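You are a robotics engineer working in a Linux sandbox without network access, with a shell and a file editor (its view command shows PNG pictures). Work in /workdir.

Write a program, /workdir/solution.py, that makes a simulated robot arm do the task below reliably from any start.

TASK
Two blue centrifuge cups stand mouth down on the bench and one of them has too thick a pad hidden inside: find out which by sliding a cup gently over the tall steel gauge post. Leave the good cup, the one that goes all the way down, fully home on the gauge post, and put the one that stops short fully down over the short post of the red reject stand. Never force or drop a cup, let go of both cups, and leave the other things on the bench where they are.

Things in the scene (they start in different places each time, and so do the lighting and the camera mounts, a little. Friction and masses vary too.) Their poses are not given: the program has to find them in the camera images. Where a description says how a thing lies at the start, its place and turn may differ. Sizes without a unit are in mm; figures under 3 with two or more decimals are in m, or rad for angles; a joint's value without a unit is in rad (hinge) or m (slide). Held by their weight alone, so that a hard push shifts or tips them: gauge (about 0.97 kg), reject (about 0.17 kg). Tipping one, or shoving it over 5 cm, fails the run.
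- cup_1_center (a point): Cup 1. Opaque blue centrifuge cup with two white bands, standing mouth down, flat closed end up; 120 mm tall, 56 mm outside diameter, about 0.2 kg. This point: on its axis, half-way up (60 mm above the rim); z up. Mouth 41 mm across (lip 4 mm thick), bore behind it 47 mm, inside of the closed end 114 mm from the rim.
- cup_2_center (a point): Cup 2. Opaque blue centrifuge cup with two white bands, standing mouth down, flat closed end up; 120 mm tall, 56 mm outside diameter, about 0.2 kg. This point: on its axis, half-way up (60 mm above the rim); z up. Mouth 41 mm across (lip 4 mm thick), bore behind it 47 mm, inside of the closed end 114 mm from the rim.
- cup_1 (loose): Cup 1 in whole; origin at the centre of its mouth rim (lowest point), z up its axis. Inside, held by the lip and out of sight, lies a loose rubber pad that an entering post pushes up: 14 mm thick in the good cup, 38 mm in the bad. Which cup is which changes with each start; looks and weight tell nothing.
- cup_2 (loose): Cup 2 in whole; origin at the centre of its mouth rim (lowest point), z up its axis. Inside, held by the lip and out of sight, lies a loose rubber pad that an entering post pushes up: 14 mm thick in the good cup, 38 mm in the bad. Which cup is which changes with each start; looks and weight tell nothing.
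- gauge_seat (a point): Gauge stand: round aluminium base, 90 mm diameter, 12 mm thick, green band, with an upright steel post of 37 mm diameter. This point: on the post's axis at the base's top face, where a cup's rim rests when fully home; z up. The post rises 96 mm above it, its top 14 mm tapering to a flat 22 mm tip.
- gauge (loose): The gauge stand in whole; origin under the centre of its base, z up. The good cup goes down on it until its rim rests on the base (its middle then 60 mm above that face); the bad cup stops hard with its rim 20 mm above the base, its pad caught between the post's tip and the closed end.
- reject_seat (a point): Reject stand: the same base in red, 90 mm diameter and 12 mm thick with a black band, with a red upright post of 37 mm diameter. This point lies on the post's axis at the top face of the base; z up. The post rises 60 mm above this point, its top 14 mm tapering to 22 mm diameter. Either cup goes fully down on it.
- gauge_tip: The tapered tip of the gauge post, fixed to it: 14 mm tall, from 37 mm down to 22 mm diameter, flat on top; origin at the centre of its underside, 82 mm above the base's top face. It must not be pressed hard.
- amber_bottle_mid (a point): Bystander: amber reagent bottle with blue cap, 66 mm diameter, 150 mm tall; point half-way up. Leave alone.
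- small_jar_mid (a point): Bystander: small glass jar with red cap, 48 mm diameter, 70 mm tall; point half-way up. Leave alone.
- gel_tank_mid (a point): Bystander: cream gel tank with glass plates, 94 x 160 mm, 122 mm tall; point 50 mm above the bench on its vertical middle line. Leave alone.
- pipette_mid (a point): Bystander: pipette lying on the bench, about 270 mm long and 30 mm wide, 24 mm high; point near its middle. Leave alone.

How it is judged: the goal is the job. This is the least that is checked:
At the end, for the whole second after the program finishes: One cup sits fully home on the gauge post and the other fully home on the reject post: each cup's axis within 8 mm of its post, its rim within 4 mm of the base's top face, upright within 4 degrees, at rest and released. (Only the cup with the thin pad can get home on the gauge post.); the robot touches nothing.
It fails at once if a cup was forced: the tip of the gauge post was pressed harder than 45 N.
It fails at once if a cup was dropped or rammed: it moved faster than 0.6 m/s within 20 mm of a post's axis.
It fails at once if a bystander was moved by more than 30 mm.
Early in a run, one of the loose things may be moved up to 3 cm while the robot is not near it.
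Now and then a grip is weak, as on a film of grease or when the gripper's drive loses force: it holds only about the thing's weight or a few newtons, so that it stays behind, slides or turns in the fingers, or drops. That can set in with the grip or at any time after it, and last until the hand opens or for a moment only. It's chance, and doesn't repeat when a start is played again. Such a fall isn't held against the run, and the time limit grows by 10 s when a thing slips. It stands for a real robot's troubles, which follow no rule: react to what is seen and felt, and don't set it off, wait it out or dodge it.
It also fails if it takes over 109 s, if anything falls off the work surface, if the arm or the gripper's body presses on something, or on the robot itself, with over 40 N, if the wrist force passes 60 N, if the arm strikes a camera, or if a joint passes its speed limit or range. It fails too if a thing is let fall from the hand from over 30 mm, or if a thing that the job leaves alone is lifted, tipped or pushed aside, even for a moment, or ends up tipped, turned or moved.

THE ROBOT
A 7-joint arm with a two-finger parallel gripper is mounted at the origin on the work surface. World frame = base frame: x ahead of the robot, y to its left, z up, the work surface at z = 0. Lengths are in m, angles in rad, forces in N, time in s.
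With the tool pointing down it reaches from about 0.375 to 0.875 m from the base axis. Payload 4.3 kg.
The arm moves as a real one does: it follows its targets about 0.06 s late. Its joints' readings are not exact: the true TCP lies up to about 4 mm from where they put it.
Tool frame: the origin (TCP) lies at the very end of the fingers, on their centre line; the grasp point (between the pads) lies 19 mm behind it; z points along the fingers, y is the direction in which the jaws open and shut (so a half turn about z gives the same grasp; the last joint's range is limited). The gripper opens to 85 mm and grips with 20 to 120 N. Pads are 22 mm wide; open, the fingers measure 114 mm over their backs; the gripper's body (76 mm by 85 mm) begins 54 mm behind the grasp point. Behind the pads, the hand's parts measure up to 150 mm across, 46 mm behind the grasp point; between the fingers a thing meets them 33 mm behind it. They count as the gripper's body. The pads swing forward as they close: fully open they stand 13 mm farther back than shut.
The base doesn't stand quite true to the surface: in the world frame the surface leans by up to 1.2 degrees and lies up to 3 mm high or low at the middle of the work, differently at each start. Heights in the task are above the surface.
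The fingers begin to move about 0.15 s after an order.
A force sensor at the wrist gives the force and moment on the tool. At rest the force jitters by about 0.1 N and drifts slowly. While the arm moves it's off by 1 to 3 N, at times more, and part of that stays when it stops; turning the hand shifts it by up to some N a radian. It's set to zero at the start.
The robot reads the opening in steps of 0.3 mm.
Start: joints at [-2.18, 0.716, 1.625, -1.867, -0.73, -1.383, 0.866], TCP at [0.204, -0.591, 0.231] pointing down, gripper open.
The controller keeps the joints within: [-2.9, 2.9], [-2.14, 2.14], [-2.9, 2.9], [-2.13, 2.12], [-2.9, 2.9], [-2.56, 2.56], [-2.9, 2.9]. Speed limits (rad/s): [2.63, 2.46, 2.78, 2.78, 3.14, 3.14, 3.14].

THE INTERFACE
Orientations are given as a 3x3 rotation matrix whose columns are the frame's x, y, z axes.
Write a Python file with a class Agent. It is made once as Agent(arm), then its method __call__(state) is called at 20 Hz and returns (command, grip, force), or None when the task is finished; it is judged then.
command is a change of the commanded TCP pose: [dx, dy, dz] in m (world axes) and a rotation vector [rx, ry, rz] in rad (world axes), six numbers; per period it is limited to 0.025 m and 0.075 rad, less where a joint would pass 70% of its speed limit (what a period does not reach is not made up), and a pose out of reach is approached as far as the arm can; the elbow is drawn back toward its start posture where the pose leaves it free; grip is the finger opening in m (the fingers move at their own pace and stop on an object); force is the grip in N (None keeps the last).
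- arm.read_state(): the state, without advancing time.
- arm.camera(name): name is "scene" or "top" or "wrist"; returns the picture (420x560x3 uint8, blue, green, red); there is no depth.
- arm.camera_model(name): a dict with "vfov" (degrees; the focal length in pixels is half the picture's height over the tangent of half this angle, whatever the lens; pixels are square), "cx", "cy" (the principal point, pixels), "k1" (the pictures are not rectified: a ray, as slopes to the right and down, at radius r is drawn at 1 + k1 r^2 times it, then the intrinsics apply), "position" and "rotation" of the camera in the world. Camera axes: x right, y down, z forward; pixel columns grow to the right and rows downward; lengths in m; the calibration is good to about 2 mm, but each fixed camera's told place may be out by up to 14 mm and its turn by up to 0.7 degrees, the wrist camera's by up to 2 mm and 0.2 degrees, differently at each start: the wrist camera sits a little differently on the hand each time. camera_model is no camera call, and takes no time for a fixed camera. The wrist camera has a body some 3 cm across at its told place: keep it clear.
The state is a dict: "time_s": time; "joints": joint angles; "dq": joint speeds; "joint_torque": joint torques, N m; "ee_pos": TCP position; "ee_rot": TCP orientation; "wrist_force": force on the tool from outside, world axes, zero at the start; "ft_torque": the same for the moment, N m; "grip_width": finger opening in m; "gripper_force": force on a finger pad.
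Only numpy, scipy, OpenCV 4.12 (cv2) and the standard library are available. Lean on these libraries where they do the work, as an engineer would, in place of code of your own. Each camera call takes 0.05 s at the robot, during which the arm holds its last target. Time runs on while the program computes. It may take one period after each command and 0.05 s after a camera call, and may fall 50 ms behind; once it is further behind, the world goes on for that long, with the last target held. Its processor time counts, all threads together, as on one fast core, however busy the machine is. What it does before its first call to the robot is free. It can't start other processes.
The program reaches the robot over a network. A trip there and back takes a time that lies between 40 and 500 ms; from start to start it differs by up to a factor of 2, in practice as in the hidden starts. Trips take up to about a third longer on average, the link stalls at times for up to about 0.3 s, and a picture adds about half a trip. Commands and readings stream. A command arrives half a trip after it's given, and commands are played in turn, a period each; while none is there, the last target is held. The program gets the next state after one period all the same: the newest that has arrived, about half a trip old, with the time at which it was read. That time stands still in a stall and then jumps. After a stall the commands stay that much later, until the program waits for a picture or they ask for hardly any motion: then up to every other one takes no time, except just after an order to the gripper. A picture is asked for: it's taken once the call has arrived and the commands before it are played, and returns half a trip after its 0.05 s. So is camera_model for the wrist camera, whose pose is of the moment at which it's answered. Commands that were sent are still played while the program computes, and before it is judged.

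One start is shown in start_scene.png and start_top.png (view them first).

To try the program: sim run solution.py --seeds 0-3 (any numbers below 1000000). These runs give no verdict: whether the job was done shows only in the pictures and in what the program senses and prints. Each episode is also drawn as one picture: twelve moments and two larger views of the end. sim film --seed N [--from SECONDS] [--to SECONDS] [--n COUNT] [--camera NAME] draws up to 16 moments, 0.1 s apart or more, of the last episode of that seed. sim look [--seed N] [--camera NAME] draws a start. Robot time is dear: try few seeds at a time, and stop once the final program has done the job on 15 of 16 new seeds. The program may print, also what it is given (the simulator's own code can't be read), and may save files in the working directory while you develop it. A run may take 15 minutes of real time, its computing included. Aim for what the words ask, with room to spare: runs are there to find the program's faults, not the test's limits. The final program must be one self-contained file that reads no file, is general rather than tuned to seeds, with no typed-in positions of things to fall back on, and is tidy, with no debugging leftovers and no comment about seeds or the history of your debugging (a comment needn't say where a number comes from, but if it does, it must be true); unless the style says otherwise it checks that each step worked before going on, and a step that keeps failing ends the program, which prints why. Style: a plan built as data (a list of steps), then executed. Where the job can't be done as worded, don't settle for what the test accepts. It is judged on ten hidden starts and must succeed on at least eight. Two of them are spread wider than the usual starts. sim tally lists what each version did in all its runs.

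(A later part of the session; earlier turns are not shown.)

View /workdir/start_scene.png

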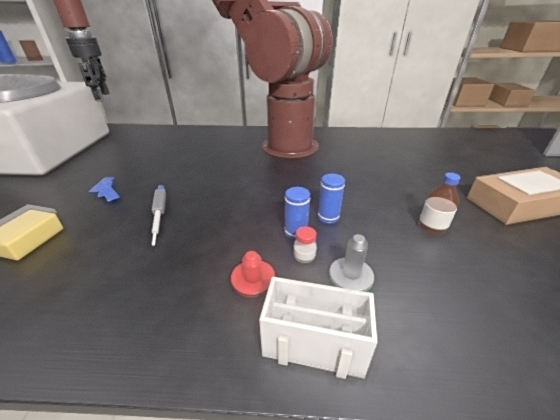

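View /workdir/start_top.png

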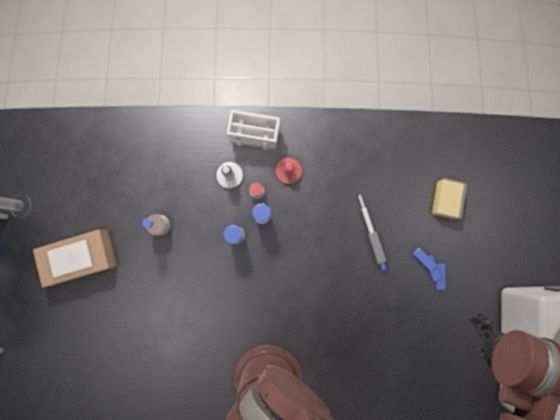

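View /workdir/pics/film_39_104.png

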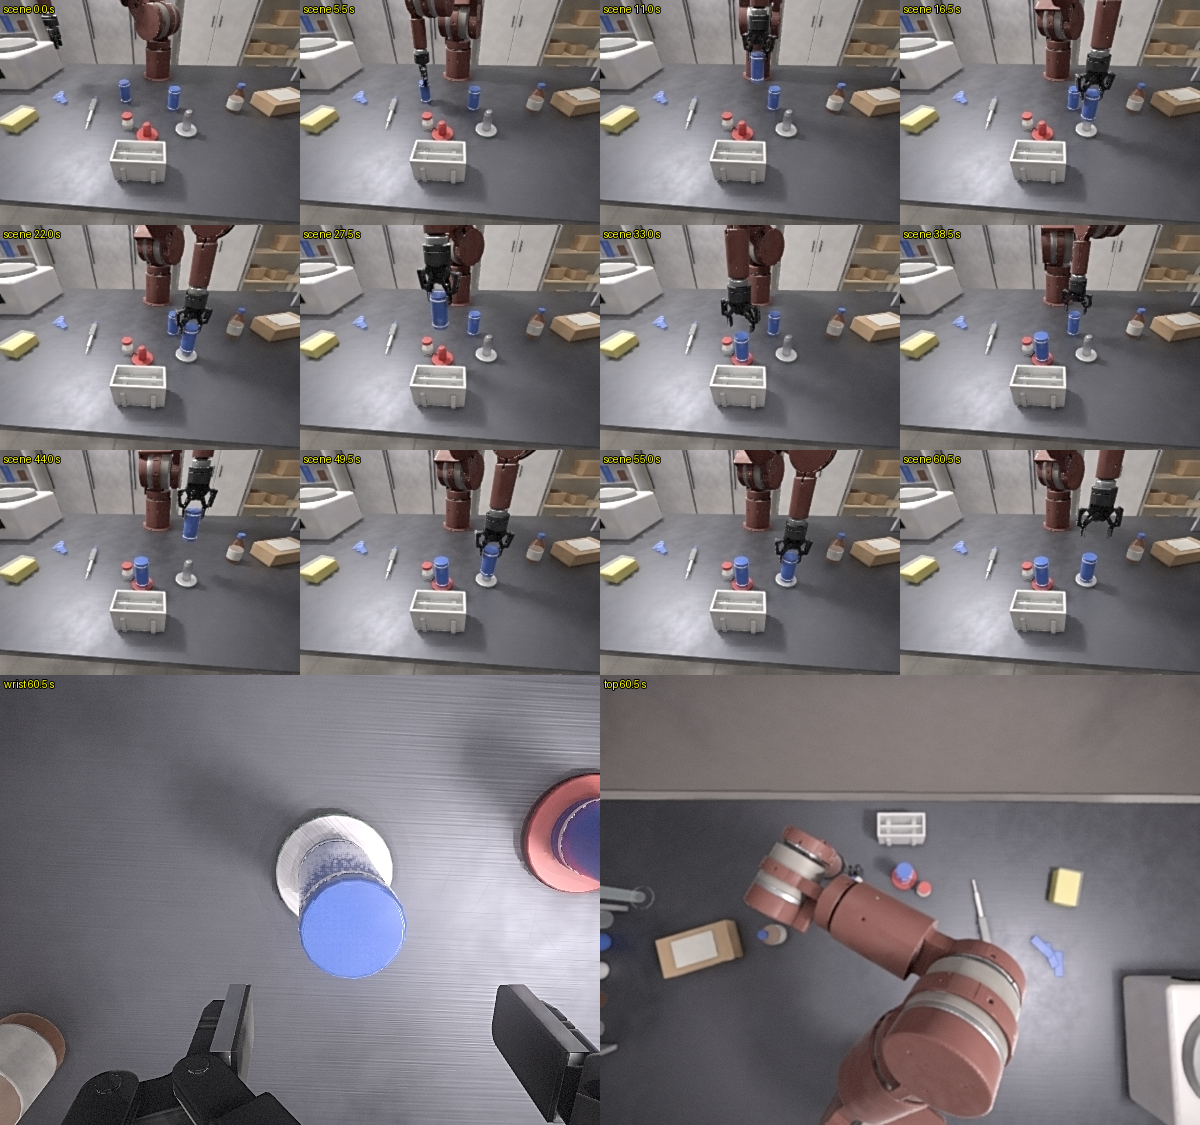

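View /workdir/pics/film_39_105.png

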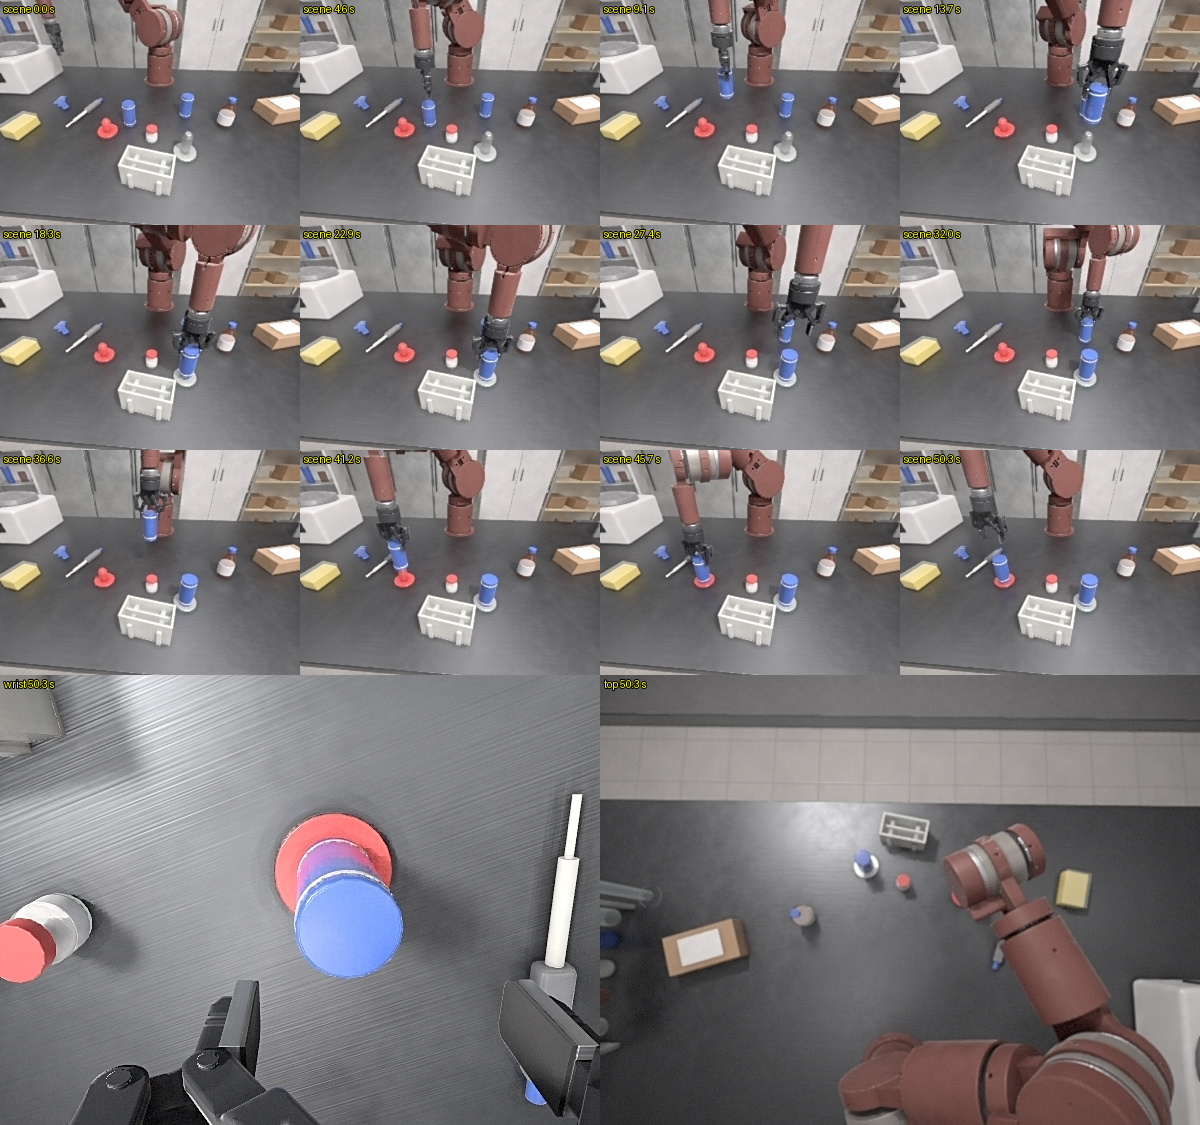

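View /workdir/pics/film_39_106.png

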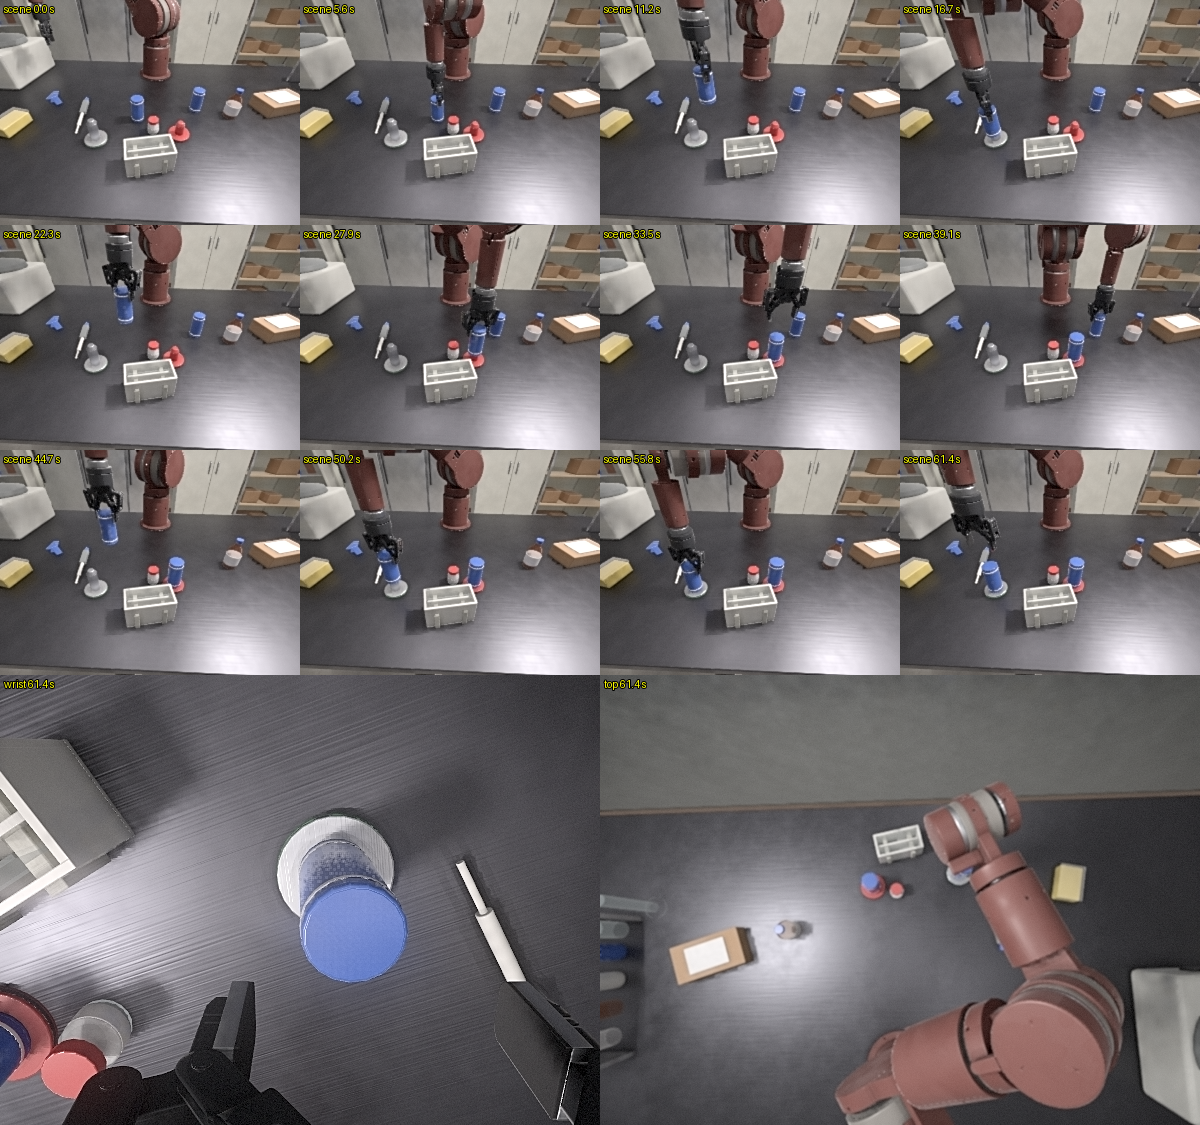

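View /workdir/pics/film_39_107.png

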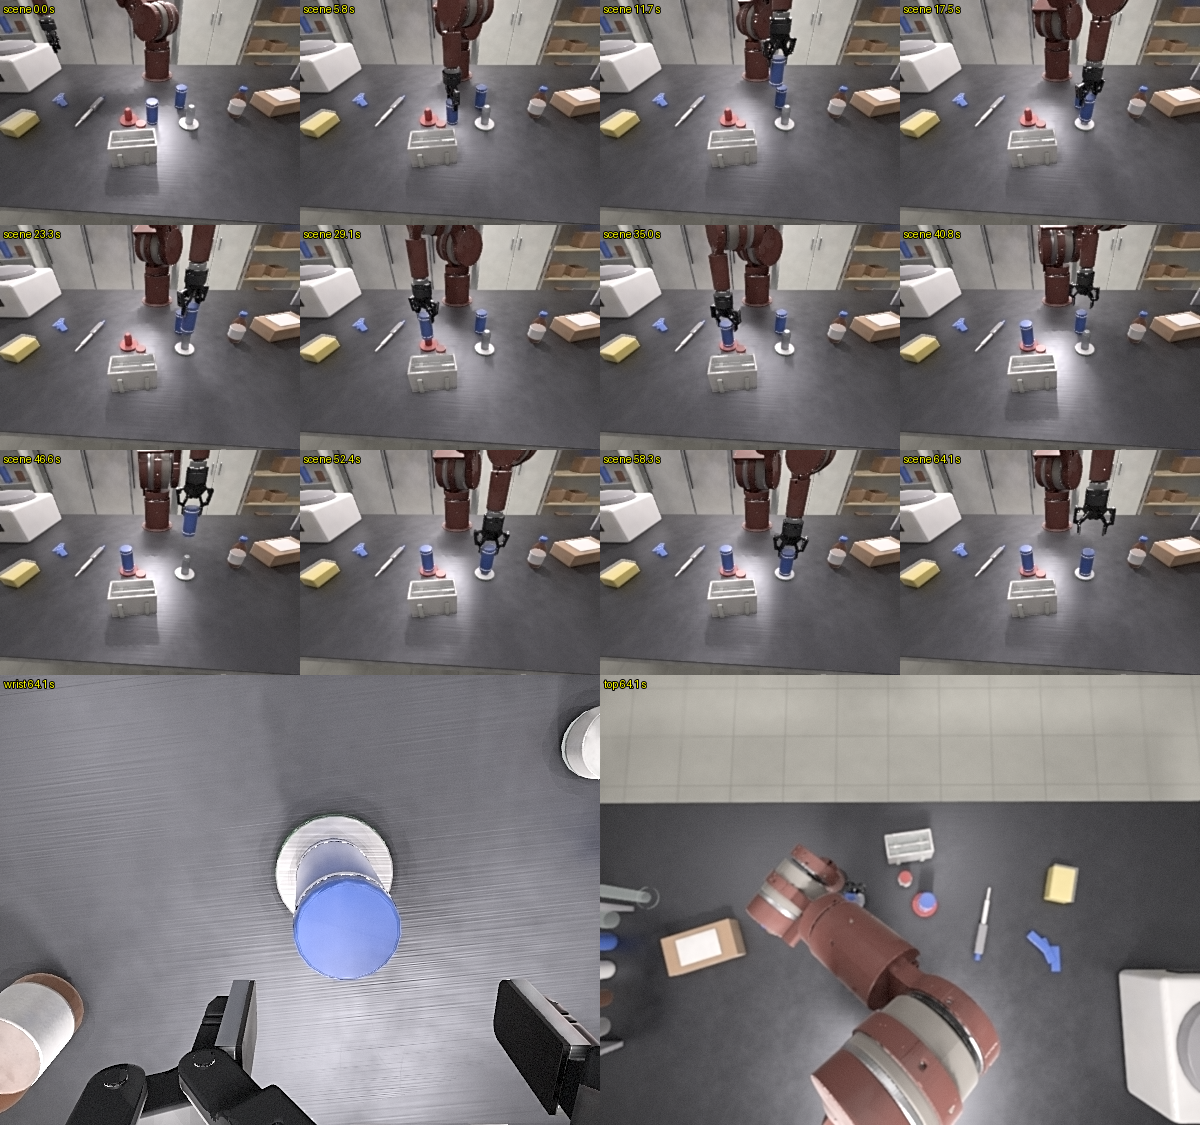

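```bash
cd /workdir && sim run solution.py --seeds 108-111; sim tally | tail -1
```

```text
seed 108: ran (64.08 s, 0.33 s of it while the program computed)
  peaks (forces smoothed over 0.04 s; joint_speed as a share of its limit): {'wrist_N': 13.39, 'joint_speed': 0.47}
  printed:
    Done: the good cup is home on the gauge and the bad cup on the reject stand.
seed 109: ran (69.83 s, 0.39 s of it while the program computed)
  peaks (forces smoothed over 0.04 s; joint_speed as a share of its limit): {'wrist_N': 11.93, 'joint_speed': 0.51}
  printed:
    Done: the good cup is home on the gauge and the bad cup on the reject stand.
seed 110: ran (64.68 s, 0.29 s of it while the program computed)
  peaks (forces smoothed over 0.04 s; joint_speed as a share of its limit): {'wrist_N': 12.49, 'joint_speed': 0.53}
  printed:
    Done: the good cup is home on the gauge and the bad cup on the reject stand.
seed 111: ran (56.73 s, 0.38 s of it while the program computed)
  peaks (forces smoothed over 0.04 s; joint_speed as a share of its limit): {'wrist_N': 16.55, 'joint_speed': 0.47}
  printed:
    Done: the good cup is home on the gauge and the bad cup on the reject stand.
seed 108 drawn, picture: /workdir/pics/film_43_108.png
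seed 109 drawn, picture: /workdir/pics/film_43_109.png
seed 110 drawn, picture: /workdir/pics/film_43_110.png
seed 111 drawn, picture: /workdir/pics/film_43_111.png
4 run
version 17, solution.py as it stands: 12 runs, on seeds 100-111; peak wrist force 31 N, highest fall 1 mm, largest shift of a thing to be left alone 518 mm
```

View /workdir/pics/film_43_108.png

View /workdir/pics/film_43_109.png

View /workdir/pics/film_43_110.png

View /workdir/pics/film_43_111.png

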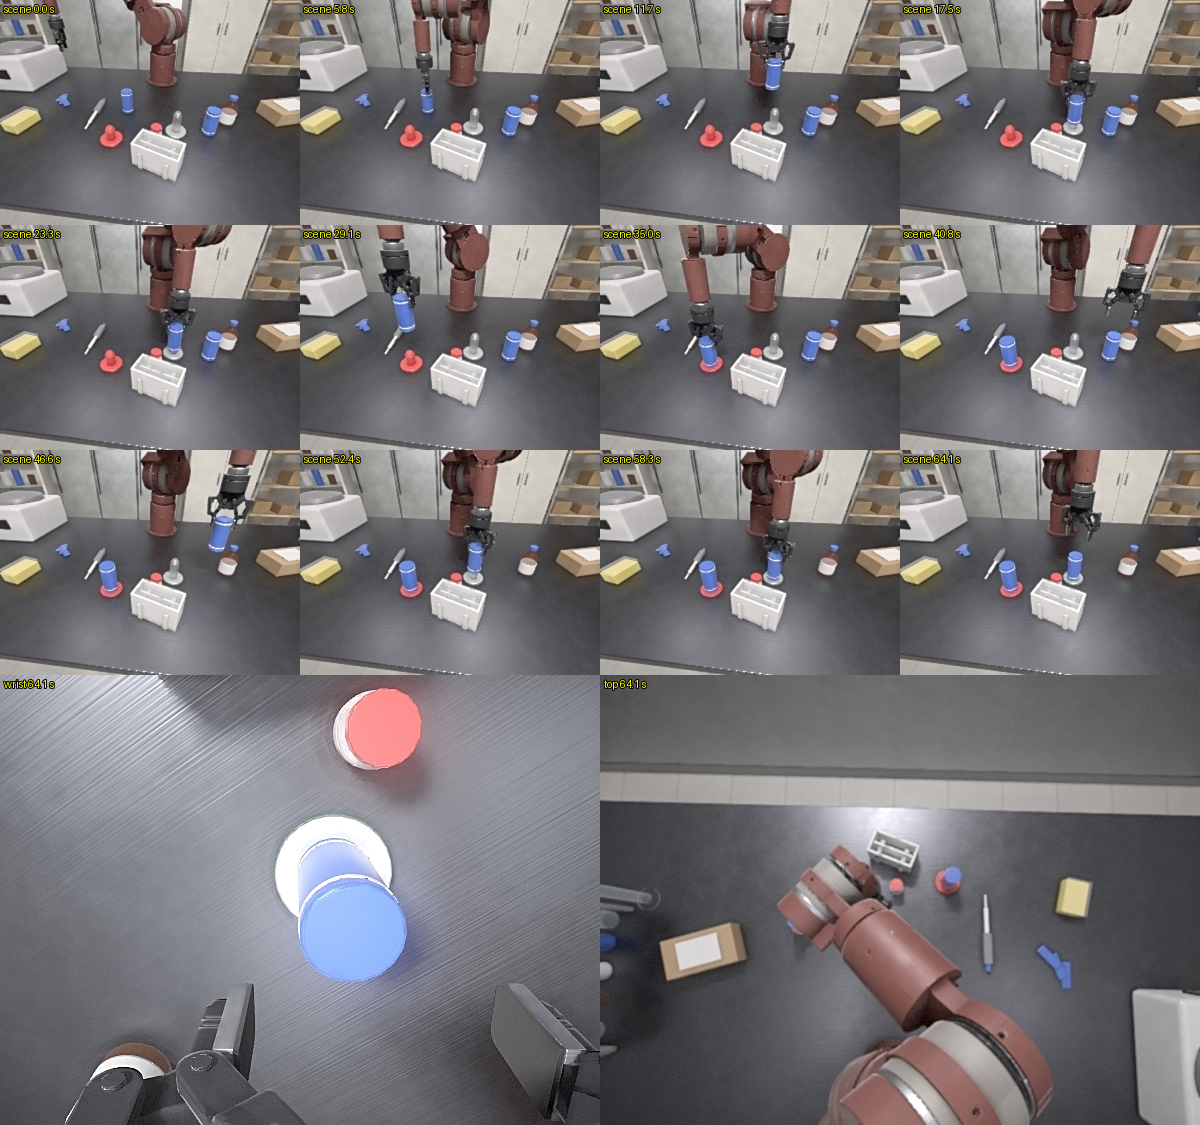

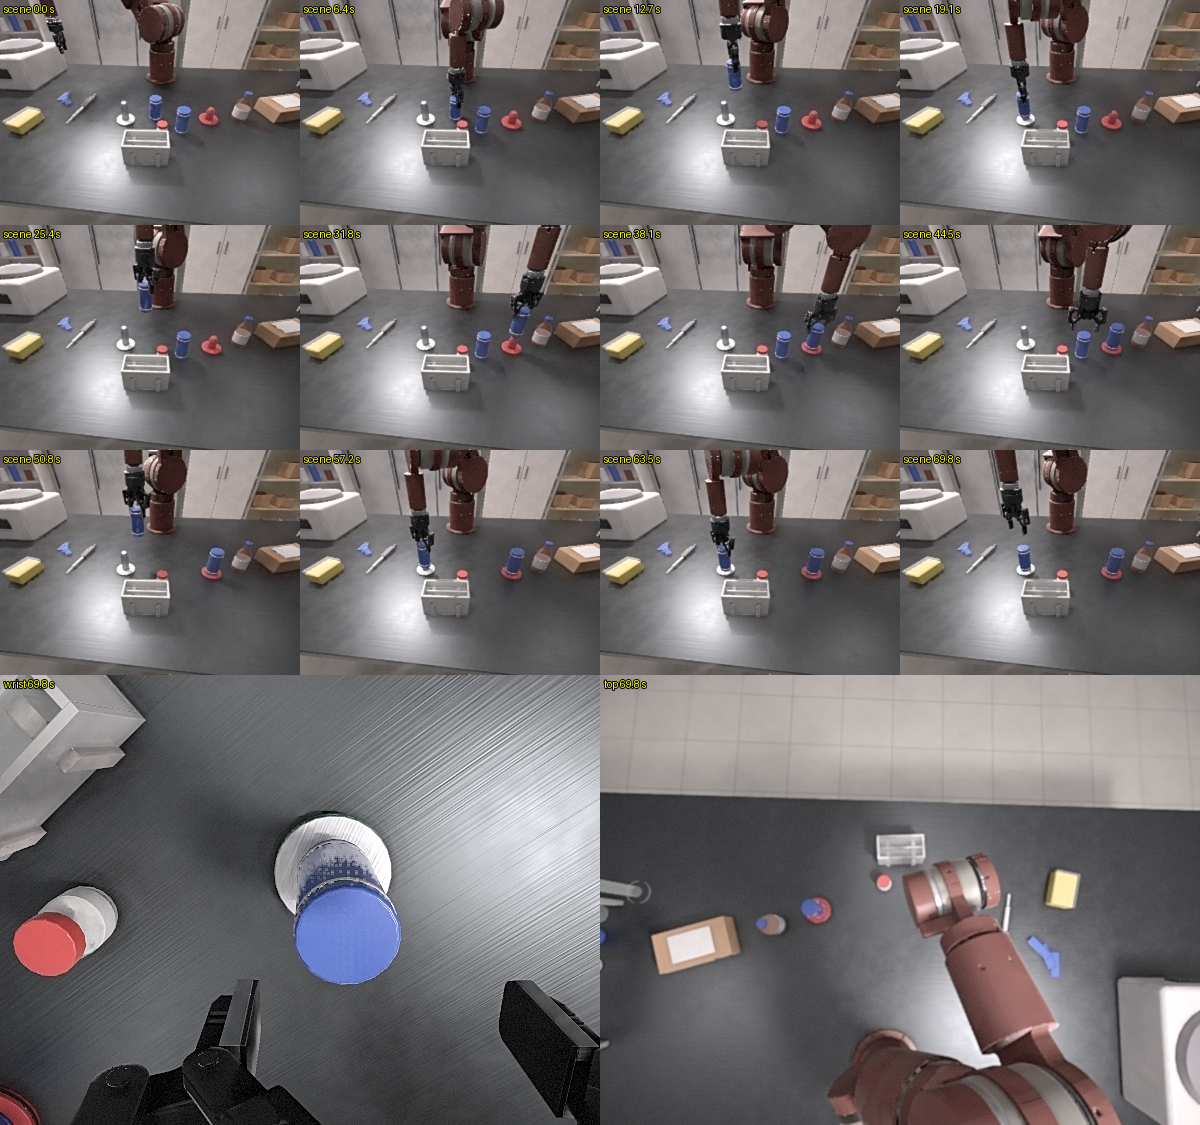

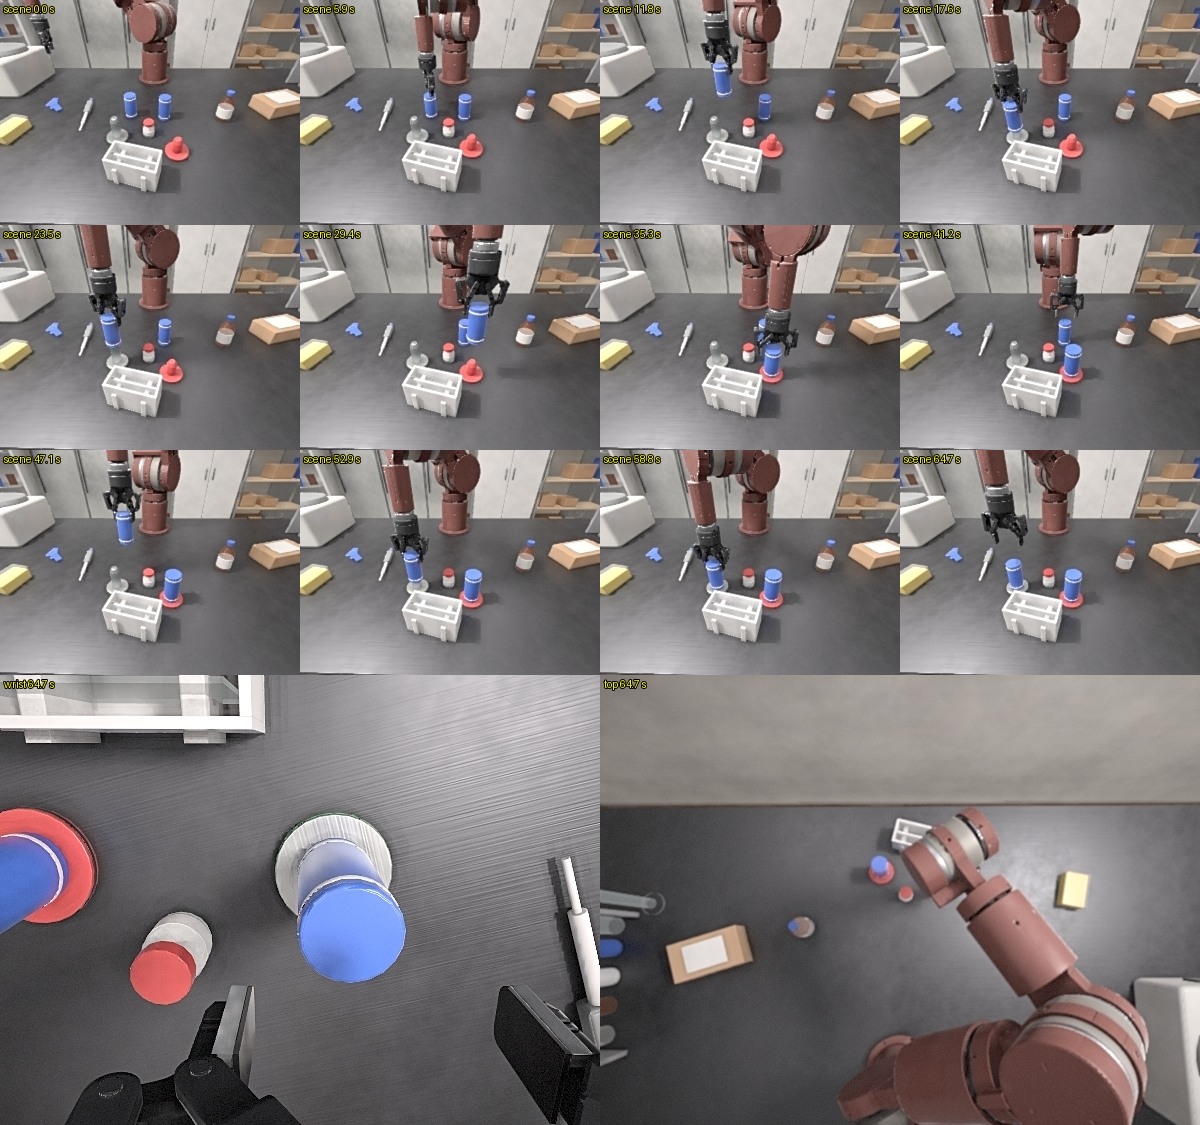

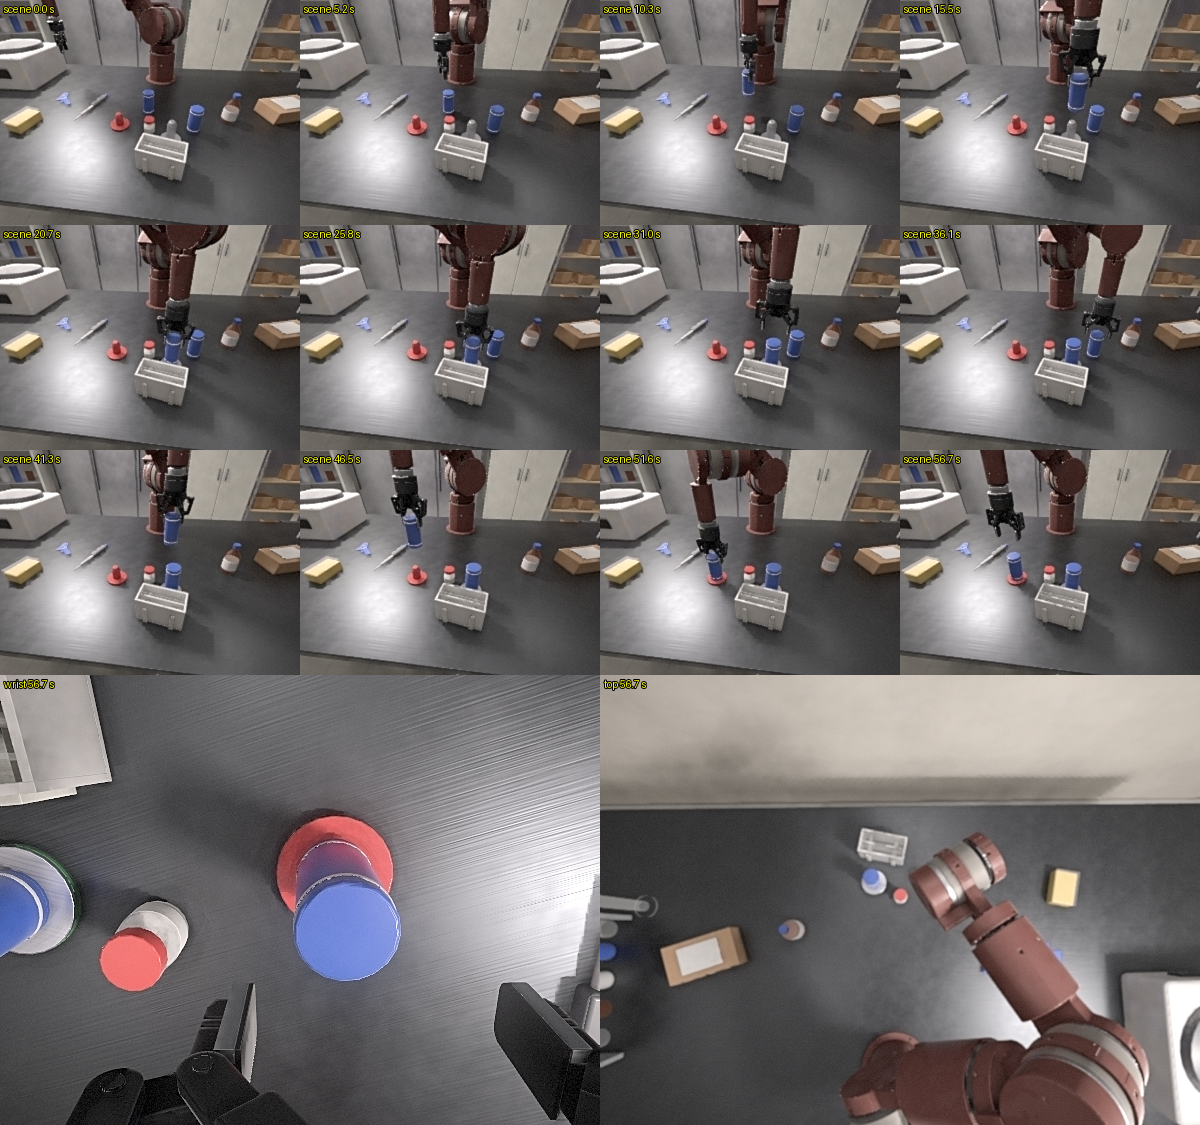

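```bash
cd /workdir && sim run solution.py --seeds 112-115; sim tally | tail -1
```

```text
seed 112: ran (70.82 s, 0.3 s of it while the program computed)
  peaks (forces smoothed over 0.04 s; joint_speed as a share of its limit): {'wrist_N': 15.32, 'joint_speed': 0.47}
  printed:
    Done: the good cup is home on the gauge and the bad cup on the reject stand.
seed 113: ran (63.43 s, 0.26 s of it while the program computed)
  peaks (forces smoothed over 0.04 s; joint_speed as a share of its limit): {'wrist_N': 11.22, 'joint_speed': 0.5}
  printed:
    Done: the good cup is home on the gauge and the bad cup on the reject stand.
seed 114: ran (63.21 s, 0.3 s of it while the program computed)
  peaks (forces smoothed over 0.04 s; joint_speed as a share of its limit): {'wrist_N': 12.14, 'joint_speed': 0.47}
  printed:
    Done: the good cup is home on the gauge and the bad cup on the reject stand.
seed 115: ran (69.21 s, 0.28 s of it while the program computed)
  peaks (forces smoothed over 0.04 s; joint_speed as a share of its limit): {'wrist_N': 14.36, 'joint_speed': 0.5}
  printed:
    Done: the good cup is home on the gauge and the bad cup on the reject stand.
seed 112 drawn, picture: /workdir/pics/film_47_112.png
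seed 113 drawn, picture: /workdir/pics/film_47_113.png
seed 114 drawn, picture: /workdir/pics/film_47_114.png
seed 115 drawn, picture: /workdir/pics/film_47_115.png
4 run
version 17, solution.py as it stands: 16 runs, on seeds 100-115; peak wrist force 31 N, highest fall 1 mm, largest shift of a thing to be left alone 518 mm
```

View /workdir/pics/film_47_112.png

View /workdir/pics/film_47_113.png

View /workdir/pics/film_47_114.png

View /workdir/pics/film_47_115.png

```bash
cd /workdir && rm -f probe.py logged.py m1.png m2.png && md5sum solution.py && ls
```

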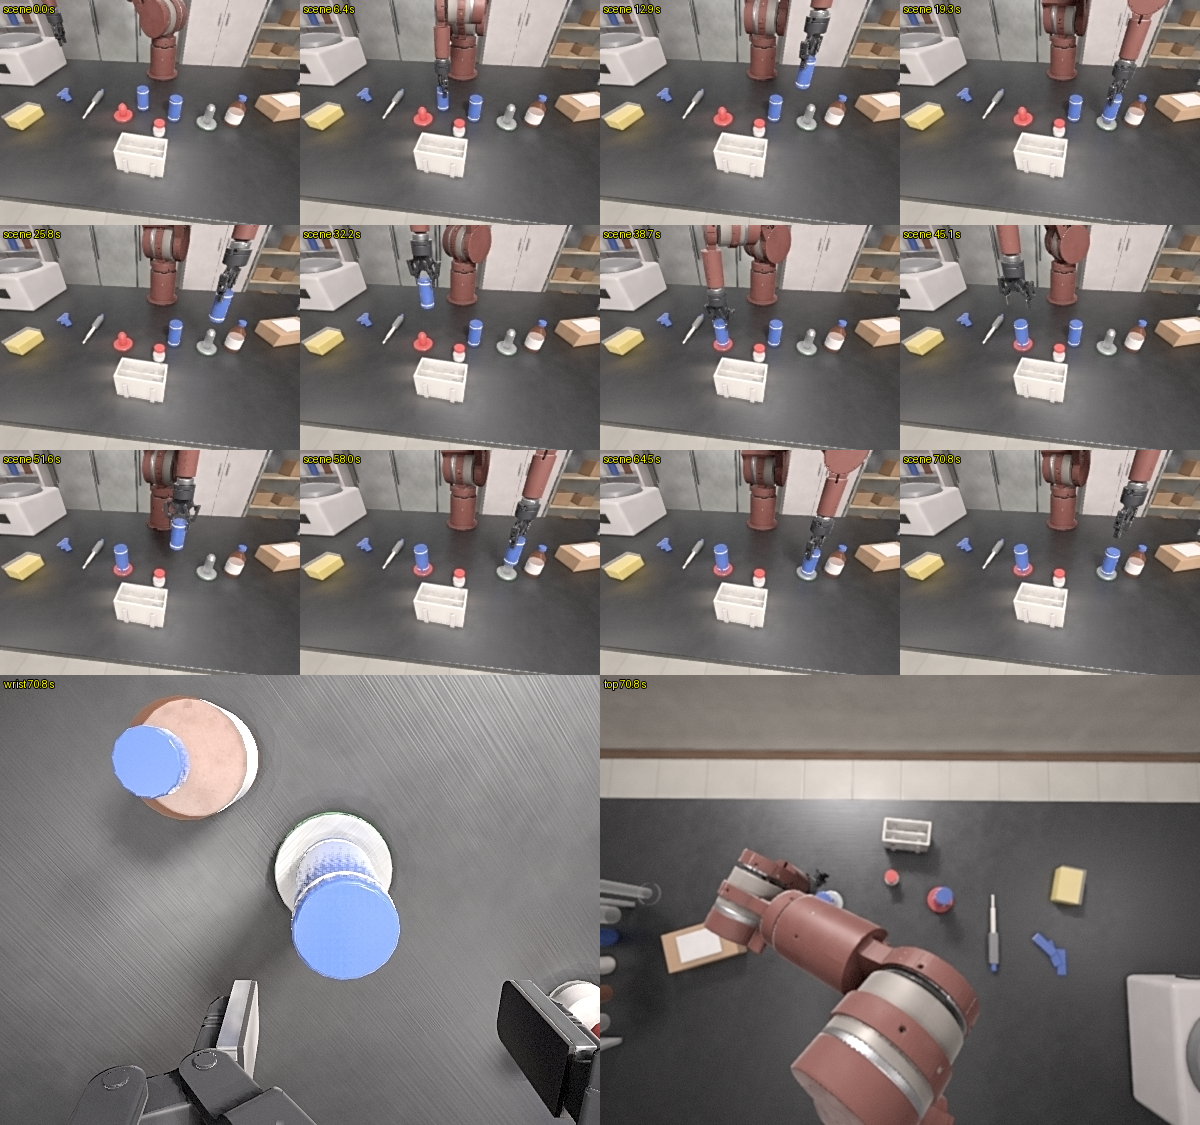

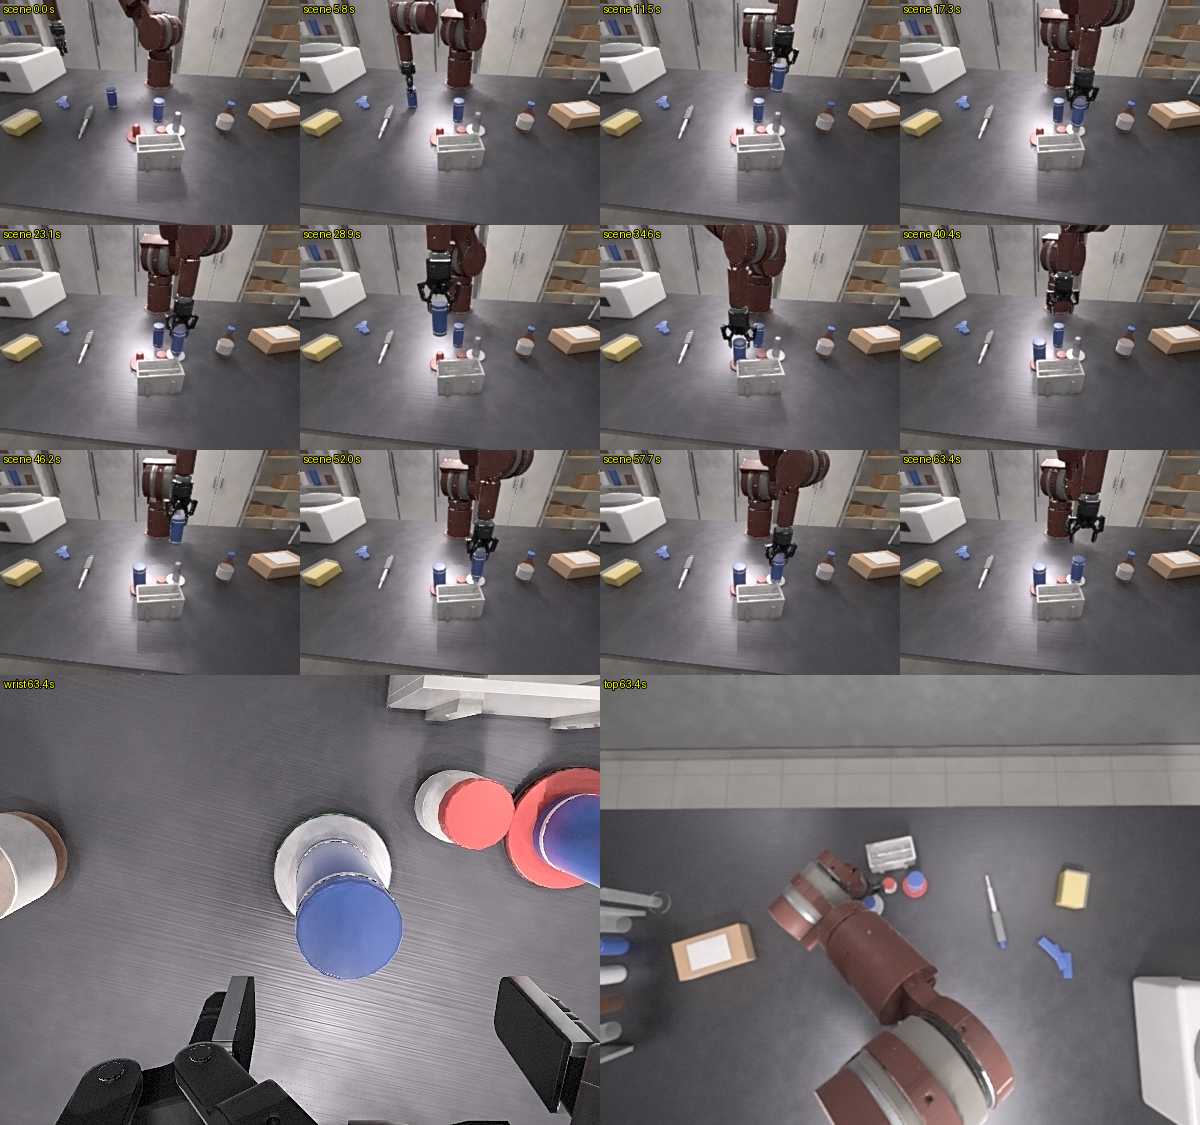

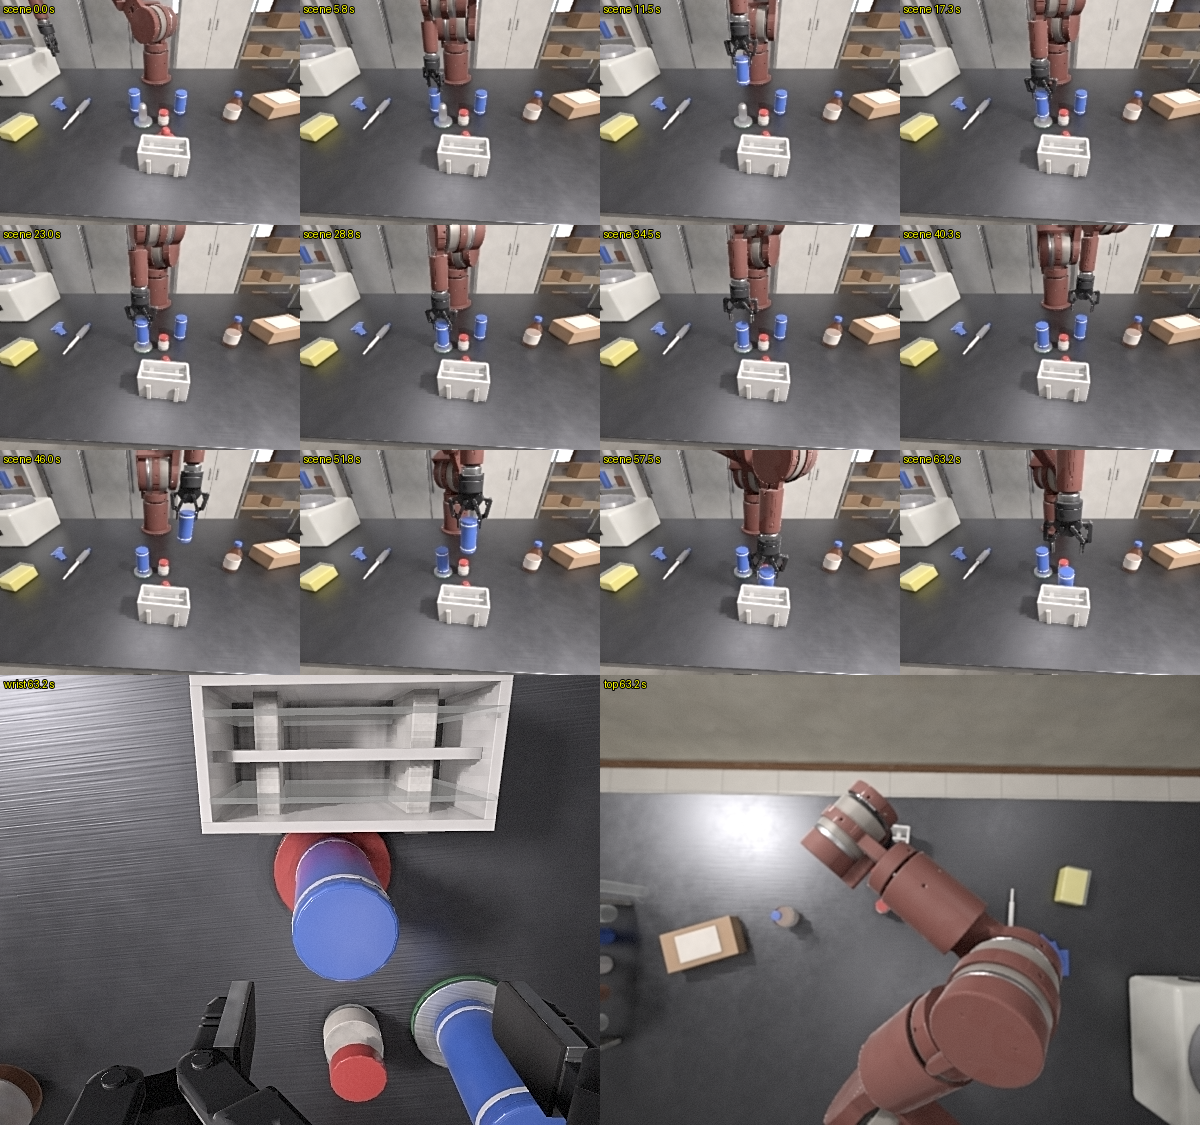

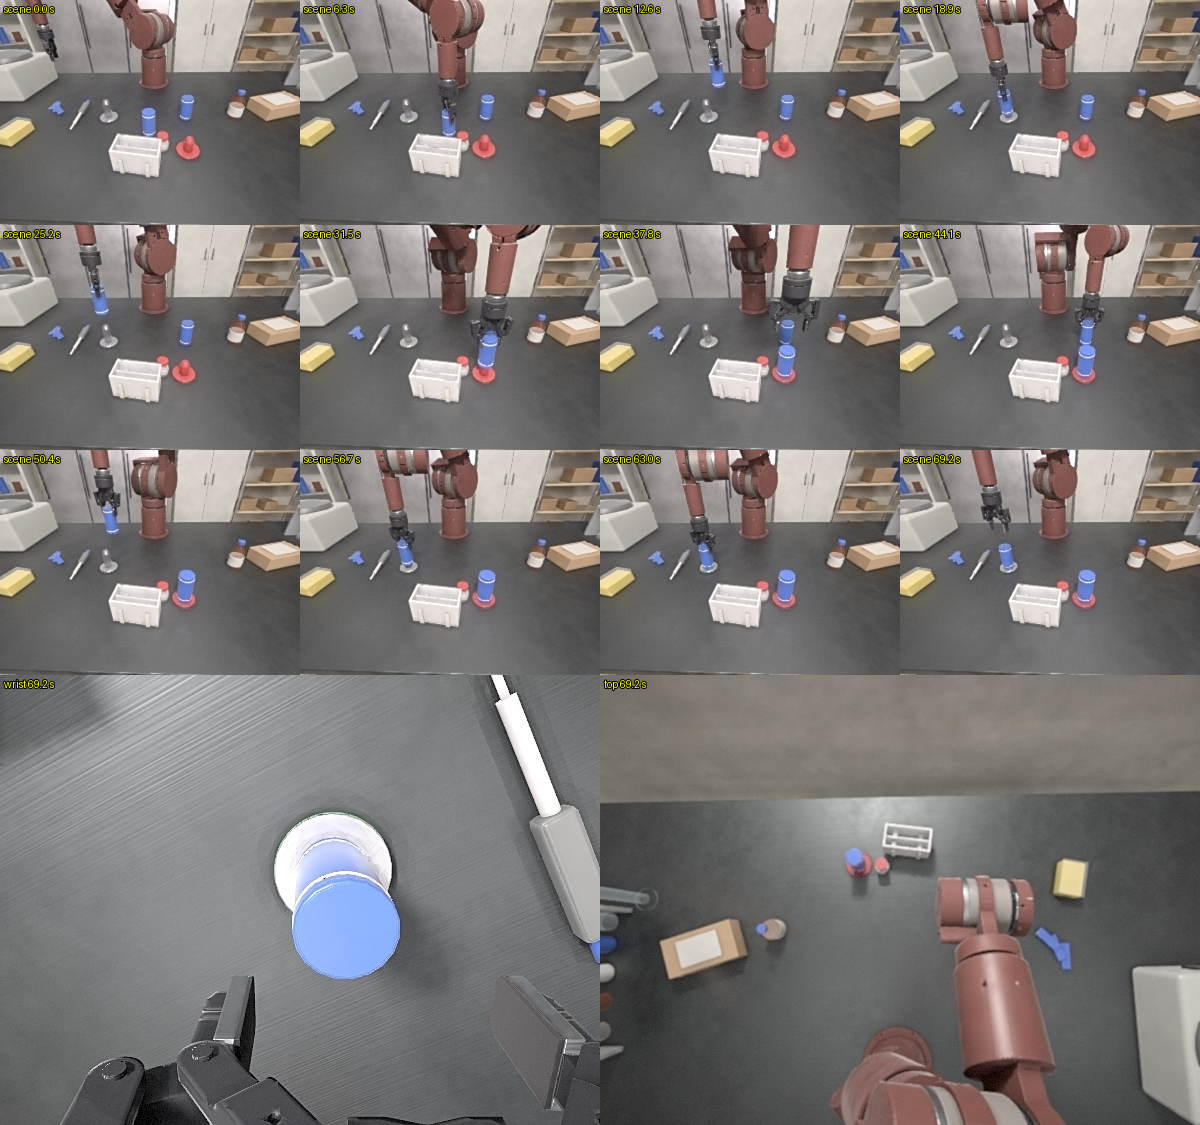

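```text
b1d04af89aa3bbfc0a5877c308633dff  solution.py
dev
pics
solution.py
start_scene.png
start_top.png
```

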